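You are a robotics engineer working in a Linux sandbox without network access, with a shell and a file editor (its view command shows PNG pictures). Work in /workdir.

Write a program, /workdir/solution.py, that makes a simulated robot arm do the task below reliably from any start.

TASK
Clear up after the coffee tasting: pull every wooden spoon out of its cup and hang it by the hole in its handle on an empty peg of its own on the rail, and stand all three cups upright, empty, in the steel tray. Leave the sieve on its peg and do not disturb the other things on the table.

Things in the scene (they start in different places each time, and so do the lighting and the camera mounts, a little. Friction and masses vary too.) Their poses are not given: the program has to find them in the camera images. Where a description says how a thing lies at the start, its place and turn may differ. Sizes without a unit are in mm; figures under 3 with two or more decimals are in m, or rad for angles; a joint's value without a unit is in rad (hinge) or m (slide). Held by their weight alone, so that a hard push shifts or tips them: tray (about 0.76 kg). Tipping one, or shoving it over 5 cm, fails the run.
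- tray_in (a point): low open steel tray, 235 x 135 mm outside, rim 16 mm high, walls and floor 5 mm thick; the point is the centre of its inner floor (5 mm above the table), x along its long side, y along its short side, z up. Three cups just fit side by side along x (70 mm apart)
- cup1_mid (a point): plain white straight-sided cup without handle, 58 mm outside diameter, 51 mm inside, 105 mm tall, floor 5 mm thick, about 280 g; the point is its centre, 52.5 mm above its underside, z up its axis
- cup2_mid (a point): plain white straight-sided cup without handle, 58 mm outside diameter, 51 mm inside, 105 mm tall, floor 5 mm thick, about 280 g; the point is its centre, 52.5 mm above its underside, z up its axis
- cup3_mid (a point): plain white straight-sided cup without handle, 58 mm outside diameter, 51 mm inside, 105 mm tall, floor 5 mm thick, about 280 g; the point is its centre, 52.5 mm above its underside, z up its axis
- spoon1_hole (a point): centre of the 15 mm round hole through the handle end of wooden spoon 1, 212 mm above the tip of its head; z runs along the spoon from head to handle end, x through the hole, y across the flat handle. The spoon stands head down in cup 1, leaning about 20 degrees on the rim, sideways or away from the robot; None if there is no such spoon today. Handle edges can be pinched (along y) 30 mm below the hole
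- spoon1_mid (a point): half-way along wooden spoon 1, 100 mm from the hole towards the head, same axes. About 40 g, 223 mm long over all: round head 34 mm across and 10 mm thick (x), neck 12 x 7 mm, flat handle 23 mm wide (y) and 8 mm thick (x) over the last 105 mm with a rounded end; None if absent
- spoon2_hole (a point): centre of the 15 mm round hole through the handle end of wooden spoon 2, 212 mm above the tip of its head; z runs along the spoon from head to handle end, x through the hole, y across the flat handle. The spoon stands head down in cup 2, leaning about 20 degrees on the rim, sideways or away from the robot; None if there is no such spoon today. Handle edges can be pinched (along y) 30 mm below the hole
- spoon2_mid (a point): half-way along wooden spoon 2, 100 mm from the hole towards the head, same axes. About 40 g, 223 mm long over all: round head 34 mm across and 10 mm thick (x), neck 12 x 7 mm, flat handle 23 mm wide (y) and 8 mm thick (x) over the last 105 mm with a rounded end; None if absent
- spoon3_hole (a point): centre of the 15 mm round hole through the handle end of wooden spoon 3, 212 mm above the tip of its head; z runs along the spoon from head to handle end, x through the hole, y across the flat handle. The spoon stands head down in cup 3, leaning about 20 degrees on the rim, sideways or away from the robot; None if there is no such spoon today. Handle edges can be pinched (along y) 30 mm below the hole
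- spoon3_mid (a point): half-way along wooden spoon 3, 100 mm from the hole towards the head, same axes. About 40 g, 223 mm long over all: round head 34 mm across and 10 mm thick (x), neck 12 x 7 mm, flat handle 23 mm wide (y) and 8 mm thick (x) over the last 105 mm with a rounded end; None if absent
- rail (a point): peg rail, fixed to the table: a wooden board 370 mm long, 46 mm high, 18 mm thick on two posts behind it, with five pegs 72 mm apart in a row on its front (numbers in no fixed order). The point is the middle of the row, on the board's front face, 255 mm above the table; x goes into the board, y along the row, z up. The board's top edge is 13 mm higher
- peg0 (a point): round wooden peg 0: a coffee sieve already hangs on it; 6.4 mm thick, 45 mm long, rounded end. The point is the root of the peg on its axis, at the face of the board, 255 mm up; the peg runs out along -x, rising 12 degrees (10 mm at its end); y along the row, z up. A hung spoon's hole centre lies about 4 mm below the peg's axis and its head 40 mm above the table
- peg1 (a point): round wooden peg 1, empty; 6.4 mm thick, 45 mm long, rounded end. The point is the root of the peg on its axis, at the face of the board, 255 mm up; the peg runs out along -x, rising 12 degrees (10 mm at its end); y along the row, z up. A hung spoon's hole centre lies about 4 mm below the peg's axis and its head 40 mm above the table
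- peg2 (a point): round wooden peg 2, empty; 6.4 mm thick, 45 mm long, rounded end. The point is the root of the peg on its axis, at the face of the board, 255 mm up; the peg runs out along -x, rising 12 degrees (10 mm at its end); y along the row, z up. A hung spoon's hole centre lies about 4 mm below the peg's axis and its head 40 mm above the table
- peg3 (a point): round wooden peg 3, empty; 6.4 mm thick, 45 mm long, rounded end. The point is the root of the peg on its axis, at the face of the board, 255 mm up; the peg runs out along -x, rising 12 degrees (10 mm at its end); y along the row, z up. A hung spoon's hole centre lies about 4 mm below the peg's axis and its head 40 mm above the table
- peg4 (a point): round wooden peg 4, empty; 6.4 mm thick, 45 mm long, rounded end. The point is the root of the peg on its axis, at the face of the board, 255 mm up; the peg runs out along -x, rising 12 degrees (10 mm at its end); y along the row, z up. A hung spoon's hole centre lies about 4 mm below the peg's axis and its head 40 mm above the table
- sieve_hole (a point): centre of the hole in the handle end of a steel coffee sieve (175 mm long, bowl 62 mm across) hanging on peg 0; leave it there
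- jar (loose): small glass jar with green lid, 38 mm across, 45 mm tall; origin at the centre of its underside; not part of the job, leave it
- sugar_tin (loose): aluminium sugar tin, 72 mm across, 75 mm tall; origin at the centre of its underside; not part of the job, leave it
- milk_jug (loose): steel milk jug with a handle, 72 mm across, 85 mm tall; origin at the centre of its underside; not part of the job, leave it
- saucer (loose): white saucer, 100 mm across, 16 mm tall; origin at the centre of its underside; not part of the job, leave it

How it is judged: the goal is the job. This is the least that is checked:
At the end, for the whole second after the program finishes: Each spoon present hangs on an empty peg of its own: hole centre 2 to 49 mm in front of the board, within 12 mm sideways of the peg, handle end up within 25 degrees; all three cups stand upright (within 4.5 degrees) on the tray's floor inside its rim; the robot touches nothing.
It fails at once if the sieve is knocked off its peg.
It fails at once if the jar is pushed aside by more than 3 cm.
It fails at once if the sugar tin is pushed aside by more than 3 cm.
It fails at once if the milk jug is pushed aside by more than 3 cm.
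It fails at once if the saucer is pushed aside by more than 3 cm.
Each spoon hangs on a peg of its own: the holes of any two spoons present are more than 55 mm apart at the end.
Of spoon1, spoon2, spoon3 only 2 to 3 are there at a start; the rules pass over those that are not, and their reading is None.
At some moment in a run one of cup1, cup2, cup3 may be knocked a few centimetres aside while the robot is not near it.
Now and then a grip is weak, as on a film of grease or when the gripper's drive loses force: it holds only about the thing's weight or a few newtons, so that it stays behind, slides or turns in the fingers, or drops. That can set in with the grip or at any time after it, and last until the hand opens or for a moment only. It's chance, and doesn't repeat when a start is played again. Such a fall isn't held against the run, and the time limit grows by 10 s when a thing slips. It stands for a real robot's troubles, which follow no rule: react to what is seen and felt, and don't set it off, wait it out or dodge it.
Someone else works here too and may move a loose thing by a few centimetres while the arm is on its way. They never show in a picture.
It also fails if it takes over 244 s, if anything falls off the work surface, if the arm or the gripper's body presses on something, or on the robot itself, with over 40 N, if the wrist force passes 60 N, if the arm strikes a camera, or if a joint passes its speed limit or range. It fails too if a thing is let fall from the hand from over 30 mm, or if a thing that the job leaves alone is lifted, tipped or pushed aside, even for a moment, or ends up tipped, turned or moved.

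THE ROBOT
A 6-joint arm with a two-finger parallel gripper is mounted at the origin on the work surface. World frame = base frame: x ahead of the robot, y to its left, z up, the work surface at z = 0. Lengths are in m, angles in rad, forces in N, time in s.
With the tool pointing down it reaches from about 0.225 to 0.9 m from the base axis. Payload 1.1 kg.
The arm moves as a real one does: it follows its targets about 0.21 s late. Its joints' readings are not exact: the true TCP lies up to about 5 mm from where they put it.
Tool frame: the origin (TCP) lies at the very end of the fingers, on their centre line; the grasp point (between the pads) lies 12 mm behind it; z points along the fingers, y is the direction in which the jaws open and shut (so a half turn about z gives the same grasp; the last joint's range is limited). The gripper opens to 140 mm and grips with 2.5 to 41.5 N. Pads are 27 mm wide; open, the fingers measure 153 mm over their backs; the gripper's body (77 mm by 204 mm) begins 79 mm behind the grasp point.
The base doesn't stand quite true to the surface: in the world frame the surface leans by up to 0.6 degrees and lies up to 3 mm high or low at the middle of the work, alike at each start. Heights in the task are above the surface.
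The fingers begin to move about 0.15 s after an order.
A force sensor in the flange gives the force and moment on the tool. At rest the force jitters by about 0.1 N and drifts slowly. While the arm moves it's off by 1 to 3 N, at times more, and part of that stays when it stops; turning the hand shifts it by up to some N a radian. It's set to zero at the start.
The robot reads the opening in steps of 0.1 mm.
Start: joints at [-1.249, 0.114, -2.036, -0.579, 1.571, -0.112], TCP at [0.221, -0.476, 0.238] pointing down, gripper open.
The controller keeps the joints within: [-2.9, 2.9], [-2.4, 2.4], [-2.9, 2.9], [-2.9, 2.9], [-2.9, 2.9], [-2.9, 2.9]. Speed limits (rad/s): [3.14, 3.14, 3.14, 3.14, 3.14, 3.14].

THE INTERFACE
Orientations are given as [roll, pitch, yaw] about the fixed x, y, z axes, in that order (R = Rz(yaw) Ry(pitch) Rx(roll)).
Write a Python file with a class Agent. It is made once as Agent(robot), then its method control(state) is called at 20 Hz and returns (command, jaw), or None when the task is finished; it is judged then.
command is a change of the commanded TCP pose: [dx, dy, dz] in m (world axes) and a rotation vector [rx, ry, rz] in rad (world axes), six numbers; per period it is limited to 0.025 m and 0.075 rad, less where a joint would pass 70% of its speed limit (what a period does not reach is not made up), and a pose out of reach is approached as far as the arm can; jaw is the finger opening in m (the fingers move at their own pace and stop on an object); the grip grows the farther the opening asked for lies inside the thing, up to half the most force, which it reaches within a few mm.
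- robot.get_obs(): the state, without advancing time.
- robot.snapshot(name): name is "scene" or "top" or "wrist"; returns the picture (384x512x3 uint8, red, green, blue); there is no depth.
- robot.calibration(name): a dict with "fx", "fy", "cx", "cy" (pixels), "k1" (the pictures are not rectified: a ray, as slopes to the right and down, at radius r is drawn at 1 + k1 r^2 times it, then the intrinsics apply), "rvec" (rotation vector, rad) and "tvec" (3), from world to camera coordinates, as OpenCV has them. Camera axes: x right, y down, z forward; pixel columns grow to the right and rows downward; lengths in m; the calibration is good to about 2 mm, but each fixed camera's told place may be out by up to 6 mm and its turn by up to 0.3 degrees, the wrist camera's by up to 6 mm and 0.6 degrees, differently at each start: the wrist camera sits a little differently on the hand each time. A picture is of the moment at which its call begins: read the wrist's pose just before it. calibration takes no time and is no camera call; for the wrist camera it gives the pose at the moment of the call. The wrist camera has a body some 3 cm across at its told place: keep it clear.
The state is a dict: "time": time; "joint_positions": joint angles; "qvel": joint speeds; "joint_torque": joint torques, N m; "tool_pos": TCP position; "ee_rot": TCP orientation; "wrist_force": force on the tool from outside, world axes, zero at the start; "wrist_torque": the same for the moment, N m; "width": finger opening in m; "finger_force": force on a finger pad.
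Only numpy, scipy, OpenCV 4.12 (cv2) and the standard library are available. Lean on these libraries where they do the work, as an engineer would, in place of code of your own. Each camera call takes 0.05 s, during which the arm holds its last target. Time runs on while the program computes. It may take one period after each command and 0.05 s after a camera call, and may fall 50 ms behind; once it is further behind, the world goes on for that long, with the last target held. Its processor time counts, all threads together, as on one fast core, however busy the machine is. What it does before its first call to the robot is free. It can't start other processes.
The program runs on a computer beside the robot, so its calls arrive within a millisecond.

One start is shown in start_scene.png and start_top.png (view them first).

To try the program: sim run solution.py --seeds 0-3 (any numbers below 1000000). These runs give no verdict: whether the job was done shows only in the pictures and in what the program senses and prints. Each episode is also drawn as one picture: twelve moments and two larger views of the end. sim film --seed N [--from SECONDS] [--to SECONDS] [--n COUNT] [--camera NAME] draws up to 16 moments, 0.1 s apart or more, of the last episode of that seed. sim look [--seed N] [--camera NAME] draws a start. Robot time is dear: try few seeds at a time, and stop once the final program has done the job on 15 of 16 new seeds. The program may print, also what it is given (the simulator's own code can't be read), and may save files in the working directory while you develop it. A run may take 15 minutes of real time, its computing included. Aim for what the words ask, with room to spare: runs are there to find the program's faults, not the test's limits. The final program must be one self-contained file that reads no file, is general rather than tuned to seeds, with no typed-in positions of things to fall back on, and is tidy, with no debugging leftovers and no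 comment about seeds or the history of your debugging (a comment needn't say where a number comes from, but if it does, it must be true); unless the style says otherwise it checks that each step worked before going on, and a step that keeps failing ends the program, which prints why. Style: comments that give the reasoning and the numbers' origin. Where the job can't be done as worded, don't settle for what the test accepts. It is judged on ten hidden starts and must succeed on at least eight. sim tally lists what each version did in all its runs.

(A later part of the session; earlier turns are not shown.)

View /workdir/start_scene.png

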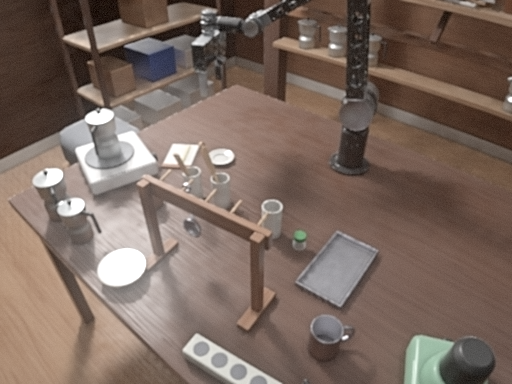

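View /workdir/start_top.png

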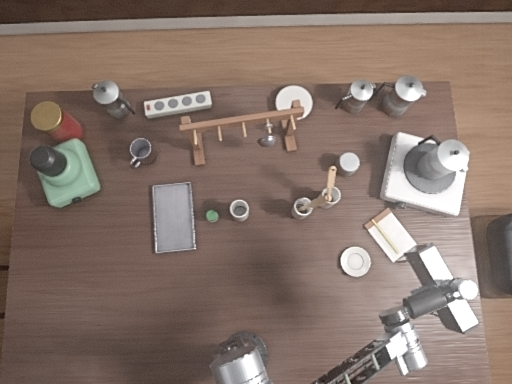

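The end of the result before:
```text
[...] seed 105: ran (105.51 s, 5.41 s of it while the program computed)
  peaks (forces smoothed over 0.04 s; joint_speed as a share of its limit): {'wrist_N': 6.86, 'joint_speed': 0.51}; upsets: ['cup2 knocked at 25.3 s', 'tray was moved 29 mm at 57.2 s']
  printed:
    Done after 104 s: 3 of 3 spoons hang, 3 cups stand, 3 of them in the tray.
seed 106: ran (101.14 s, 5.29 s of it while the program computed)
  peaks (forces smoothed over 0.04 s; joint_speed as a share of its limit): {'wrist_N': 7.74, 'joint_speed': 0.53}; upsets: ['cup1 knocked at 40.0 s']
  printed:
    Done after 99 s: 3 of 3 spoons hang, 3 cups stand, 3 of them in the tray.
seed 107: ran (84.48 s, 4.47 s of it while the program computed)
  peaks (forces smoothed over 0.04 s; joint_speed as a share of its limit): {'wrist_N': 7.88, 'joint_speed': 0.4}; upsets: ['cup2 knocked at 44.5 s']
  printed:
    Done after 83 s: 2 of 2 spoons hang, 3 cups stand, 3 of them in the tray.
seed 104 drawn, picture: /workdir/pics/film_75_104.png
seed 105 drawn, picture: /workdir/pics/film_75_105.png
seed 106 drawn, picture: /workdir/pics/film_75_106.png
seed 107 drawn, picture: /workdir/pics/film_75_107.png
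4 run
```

```bash
cd /workdir && sim run solution.py --seeds 108-111 2>&1 | tee -a data/final.out; sim run solution.py --seeds 112-115 2>&1 | tee -a data/final.out; python3 - <<'E'
import cv2,glob,numpy as np
for n,rng in enumerate((range(100,108),range(108,116))):
    ims=[]
    for s in rng:
        im=cv2.imread(sorted(glob.glob(f'pics/film_*_{s}.png'))[-1]); t=cv2.resize(im[725:1005,700:1120],None,fx=1.5,fy=1.5,interpolation=cv2.INTER_CUBIC); sc=cv2.resize(im[500:675,960:1160],(480,420),interpolation=cv2.INTER_CUBIC)
        x=np.hstack([t,sc]); cv2.putText(x,str(s),(5,22),0,.8,(0,255,255),2); ims.append(x)
    cv2.imwrite(f'dev/end{n}.png',np.vstack([np.hstack(ims[i:i+2]) for i in range(0,8,2)]))
E
```

```text
seed 108: ran (100.06 s, 5.31 s of it while the program computed)
  peaks (forces smoothed over 0.04 s; joint_speed as a share of its limit): {'wrist_N': 9.1, 'joint_speed': 0.54}; upsets: ['cup2 knocked at 46.8 s', 'tray was moved 27 mm at 54.9 s']
  printed:
    Done after 98 s: 3 of 3 spoons hang, 3 cups stand, 3 of them in the tray.
seed 109: ran (117.72 s, 5.92 s of it while the program computed)
  peaks (forces smoothed over 0.04 s; joint_speed as a share of its limit): {'wrist_N': 10.31, 'joint_speed': 0.54}
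  printed:
    12 s: the grip has gone weak
    Done after 116 s: 3 of 3 spoons hang, 3 cups stand, 3 of them in the tray.
seed 110: ran (141.89 s, 6.54 s of it while the program computed)
  peaks (forces smoothed over 0.04 s; joint_speed as a share of its limit): {'wrist_N': 8.9, 'joint_speed': 0.54}; upsets: ['cup2 knocked at 42.4 s']
  printed:
    13 s: the grip has gone weak
    54 s: the grip has gone weak
    68 s: the grip has gone weak
    Done after 140 s: 3 of 3 spoons hang, 3 cups stand, 3 of them in the tray.
seed 111: ran (115.91 s, 5.86 s of it while the program computed)
  peaks (forces smoothed over 0.04 s; joint_speed as a share of its limit): {'wrist_N': 8.85, 'joint_speed': 0.53}; upsets: ['cup1 knocked at 11.2 s']
  printed:
    26 s: the grip has gone weak
    Done after 114 s: 3 of 3 spoons hang, 3 cups stand, 3 of them in the tray.
seed 108 drawn, picture: /workdir/pics/film_79_108.png
seed 109 drawn, picture: /workdir/pics/film_79_109.png
seed 110 drawn, picture: /workdir/pics/film_79_110.png
seed 111 drawn, picture: /workdir/pics/film_79_111.png
4 run
seed 112: ran (111.77 s, 6.02 s of it while the program computed)
  peaks (forces smoothed over 0.04 s; joint_speed as a share of its limit): {'wrist_N': 8.37, 'joint_speed': 0.54}; upsets: ['cup1 knocked at 46.7 s']
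  printed:
    Done after 110 s: 3 of 3 spoons hang, 3 cups stand, 3 of them in the tray.
seed 113: ran (98.67 s, 4.72 s of it while the program computed)
  peaks (forces smoothed over 0.04 s; joint_speed as a share of its limit): {'wrist_N': 9.91, 'joint_speed': 0.53}
  printed:
    Done after 97 s: 3 of 3 spoons hang, 3 cups stand, 3 of them in the tray.
seed 114: ran (100.78 s, 4.63 s of it while the program computed)
  peaks (forces smoothed over 0.04 s; joint_speed as a share of its limit): {'wrist_N': 10.0, 'joint_speed': 0.54}; upsets: ['cup1 knocked at 7.7 s']
  printed:
    Done after 99 s: 3 of 3 spoons hang, 3 cups stand, 3 of them in the tray.
seed 115: ran (146.22 s, 6.58 s of it while the program computed)
  peaks (forces smoothed over 0.04 s; joint_speed as a share of its limit): {'wrist_N': 8.18, 'joint_speed': 0.52}; upsets: ['cup1 knocked at 29.6 s']
  printed:
    13 s: the grip has gone weak
    55 s: the grip has gone weak
    97 s: the grip has gone weak
    Done after 145 s: 3 of 3 spoons hang, 3 cups stand, 3 of them in the tray.
seed 112 drawn, picture: /workdir/pics/film_83_112.png
seed 113 drawn, picture: /workdir/pics/film_83_113.png
seed 114 drawn, picture: /workdir/pics/film_83_114.png
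seed 115 drawn, picture: /workdir/pics/film_83_115.png
4 run
```

View /workdir/dev/end0.png

View /workdir/dev/end1.png

```bash
cd /workdir && sim tally; md5sum solution.py; wc -l solution.py; grep -c "knocked at" data/final.out; grep -c "tray was moved" data/final.out; grep -c "gone weak" data/final.out; grep -n "^import\|^from\|print(" solution.py
```

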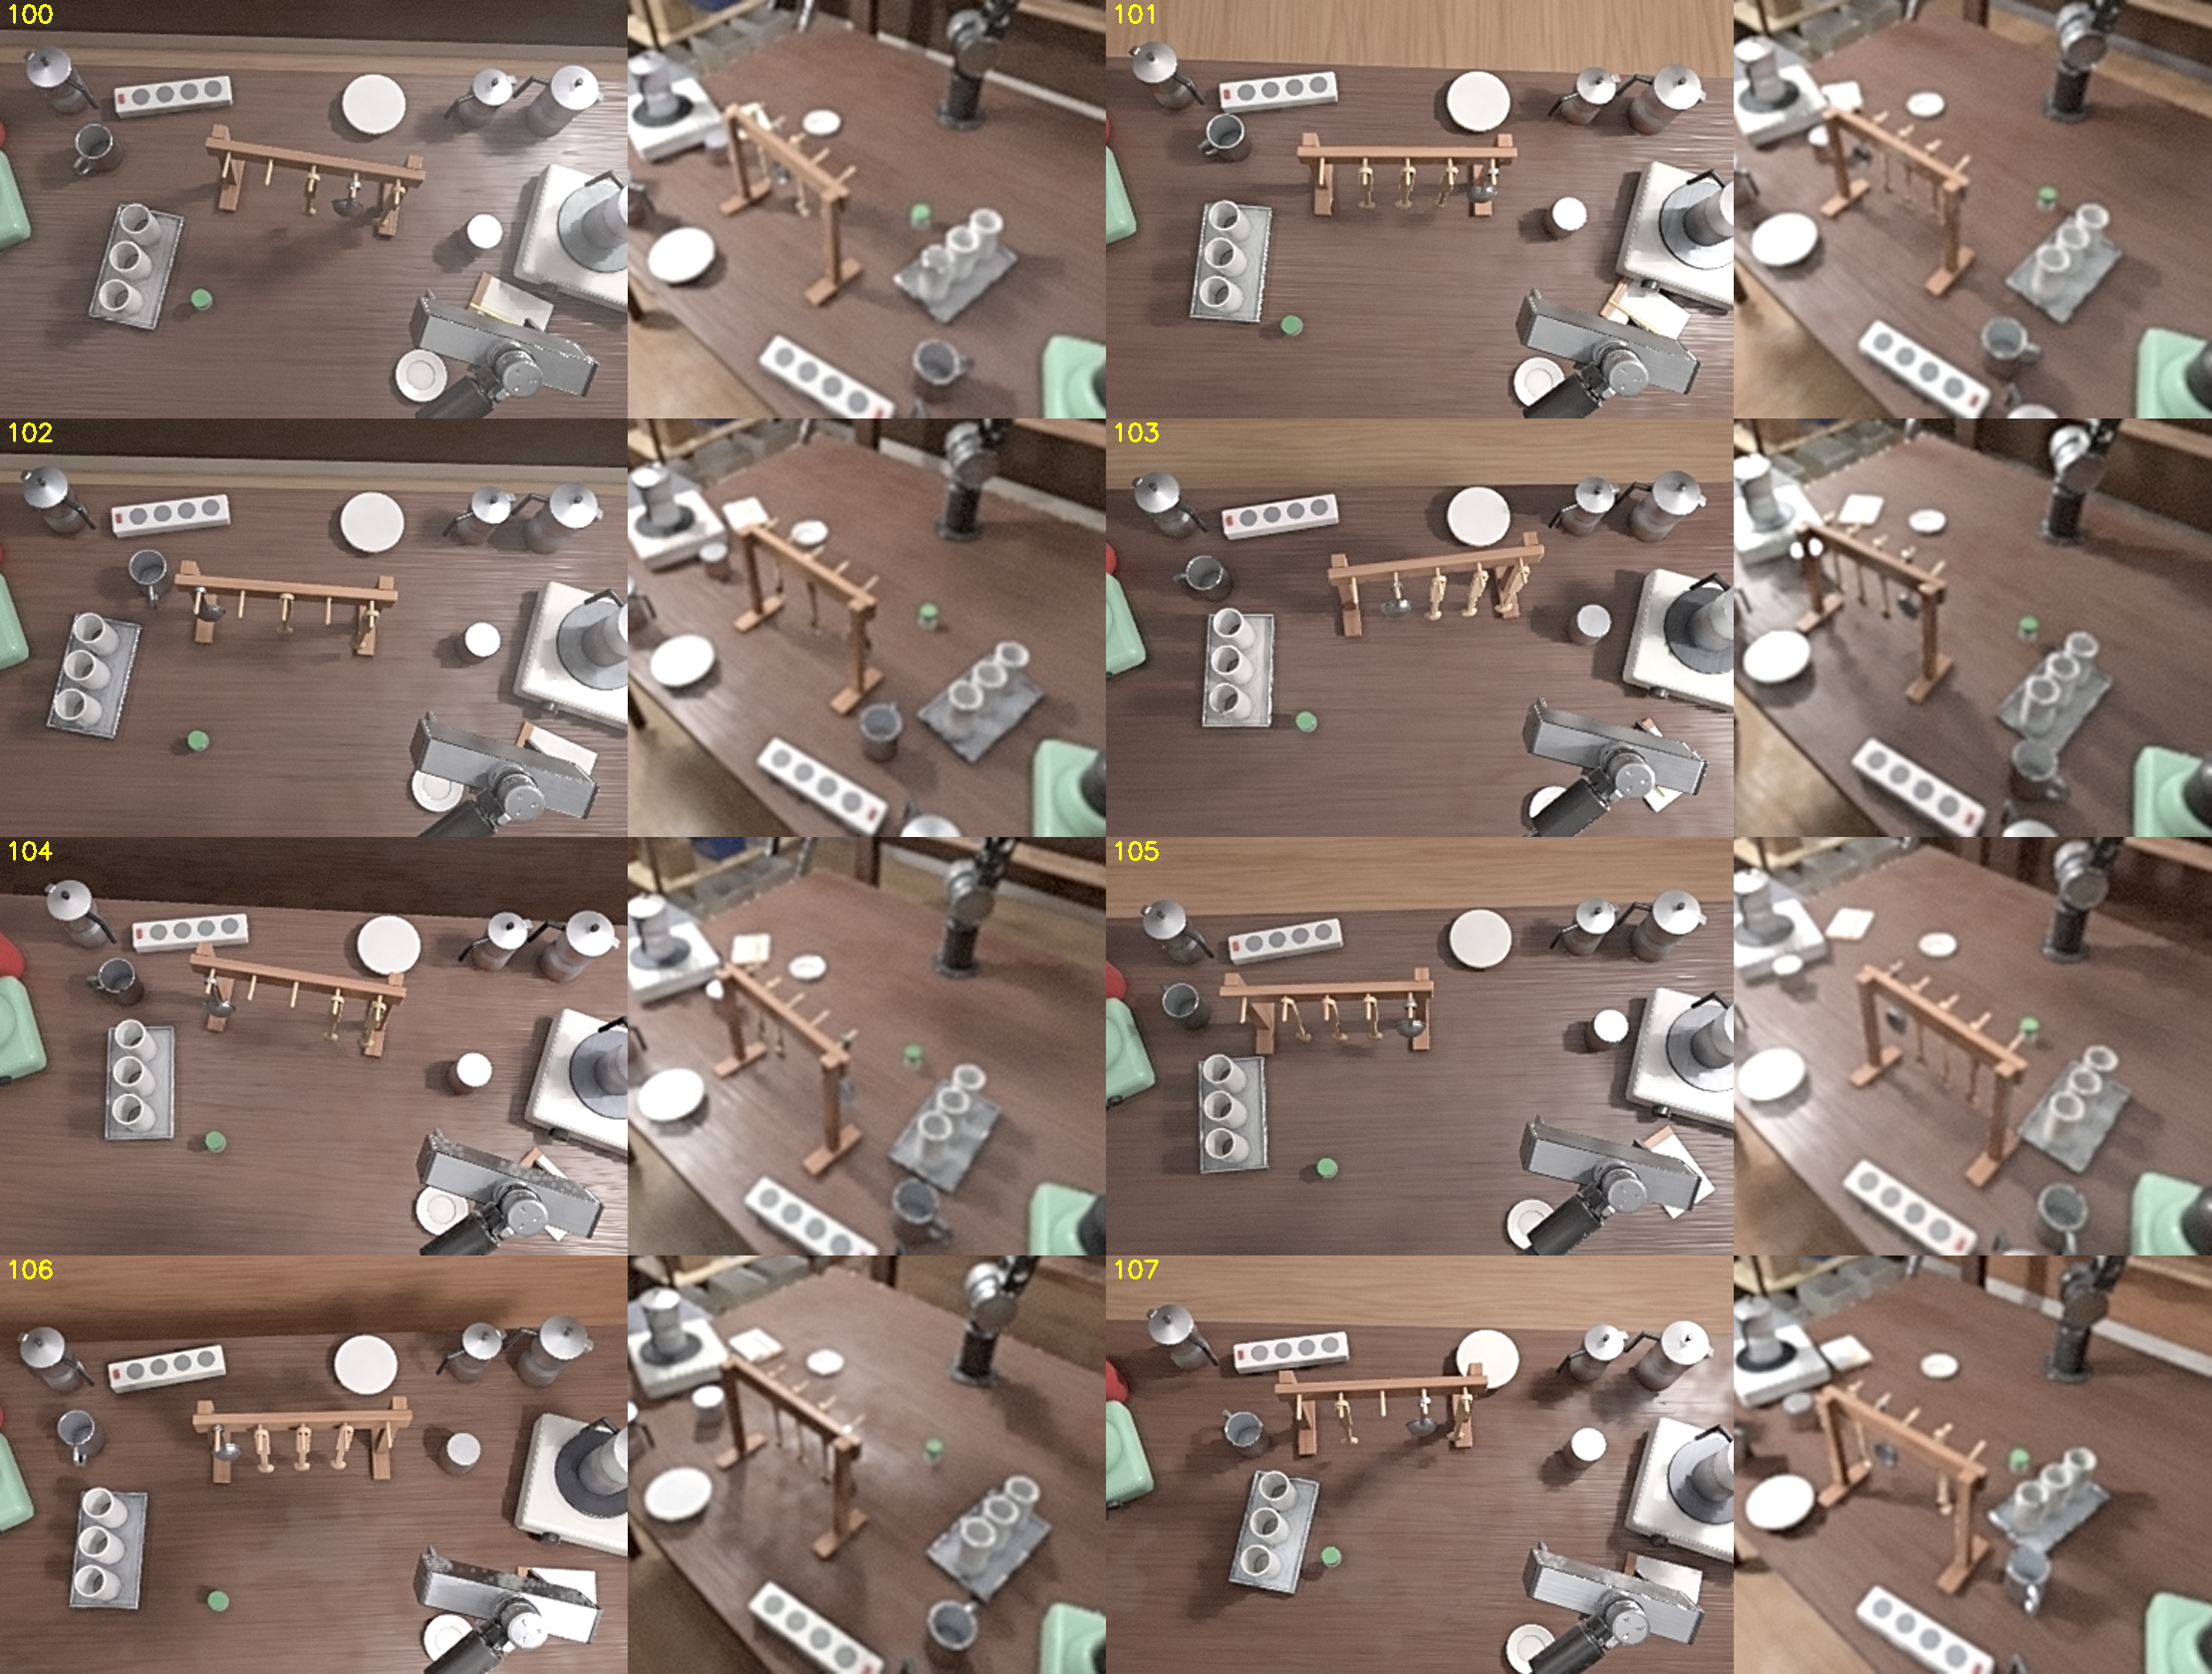

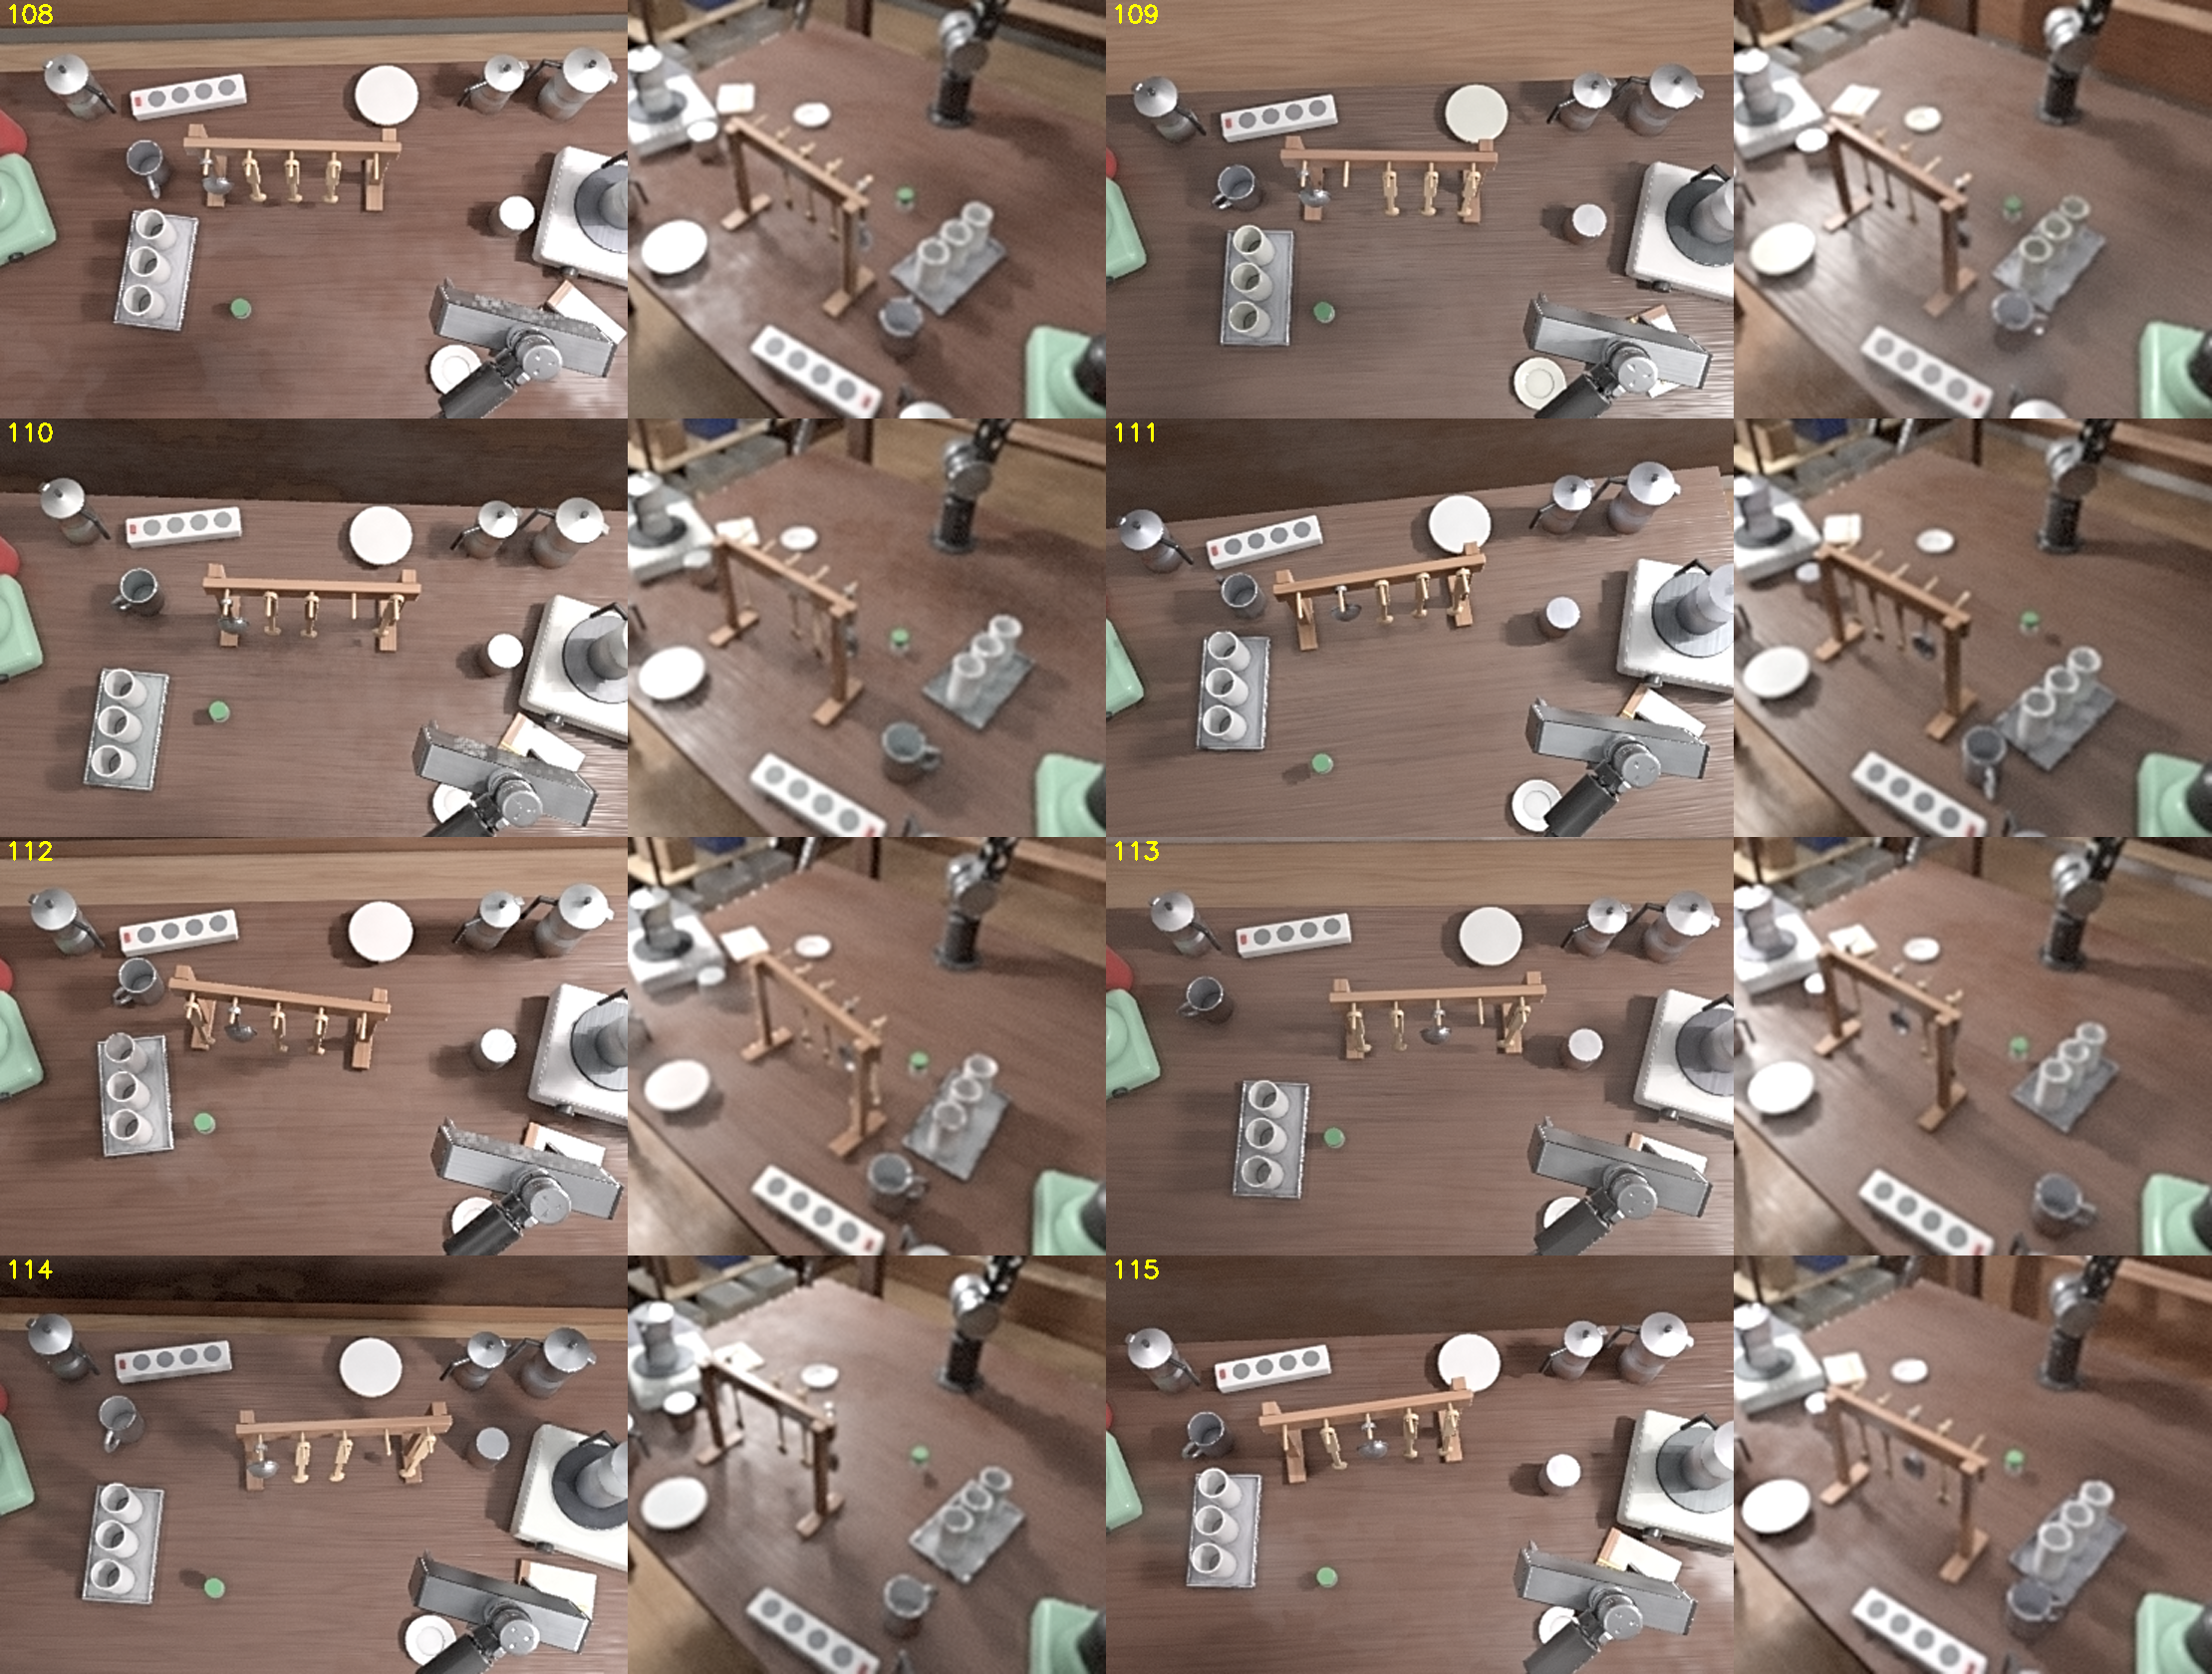

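```text
version 1, dev/probe0.py: 1 runs, on seeds 0; peak wrist force 1 N, highest fall 0 mm, largest shift of a thing to be left alone 0 mm
version 2, dev/probe1.py: 12 runs, on seeds 0-5; peak wrist force 1 N, highest fall 0 mm, largest shift of a thing to be left alone 0 mm
version 3, dev/probe2.py: 3 runs, on seeds 1-3; peak wrist force 24 N, highest fall 4 mm, largest shift of a thing to be left alone 0 mm
version 4, dev/recp.py: 9 runs, on seeds 0-4; peak wrist force 8 N, highest fall 40 mm, largest shift of a thing to be left alone 0 mm
version 5, dev/rec.py: 4 runs, on seeds 0,2,4-5; peak wrist force 10 N, highest fall 11 mm, largest shift of a thing to be left alone 0 mm
version 6, dev/drop.py: 20 runs, on seeds 0,6-9,21-23,28-29; peak wrist force 47 N, highest fall 100 mm, largest shift of a thing to be left alone 0 mm
version 7, dev/rec.py: 14 runs, on seeds 8,10-21,23; peak wrist force 11 N, highest fall 1 mm, largest shift of a thing to be left alone 0 mm
version 8, dev/rec.py: 4 runs, on seeds 24-27; peak wrist force 10 N, highest fall 1 mm, largest shift of a thing to be left alone 0 mm
version 9, solution.py as it stands: 16 runs, on seeds 100-115; peak wrist force 10 N, highest fall 1 mm, largest shift of a thing to be left alone 0 mm
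b5984c0f3ca379b25b692e91520da833  solution.py
1593 solution.py
14
4
8
12:import copy
13:import itertools
14:from dataclasses import dataclass
16:import cv2
17:import numpy as np
18:from numpy import radians
19:from numpy.linalg import inv, norm
20:from scipy import ndimage, sparse, spatial
21:from scipy.optimize import least_squares
22:from scipy.spatial.transform import Rotation, Slerp
788:                    print(f"{self.state['time']:.0f} s: {setback}")
797:            print(f"Done after {self.state['time']:.0f} s: {self.summary()}.")
799:            print(f"Stopped after {self.state['time']:.0f} s: {reason}.")
1278:                print(f"{self.state['time']:.0f} s: there is no room to reach the fallen spoon")
1400:            print(f"{self.state['time']:.0f} s: the peg missed the hole")
```

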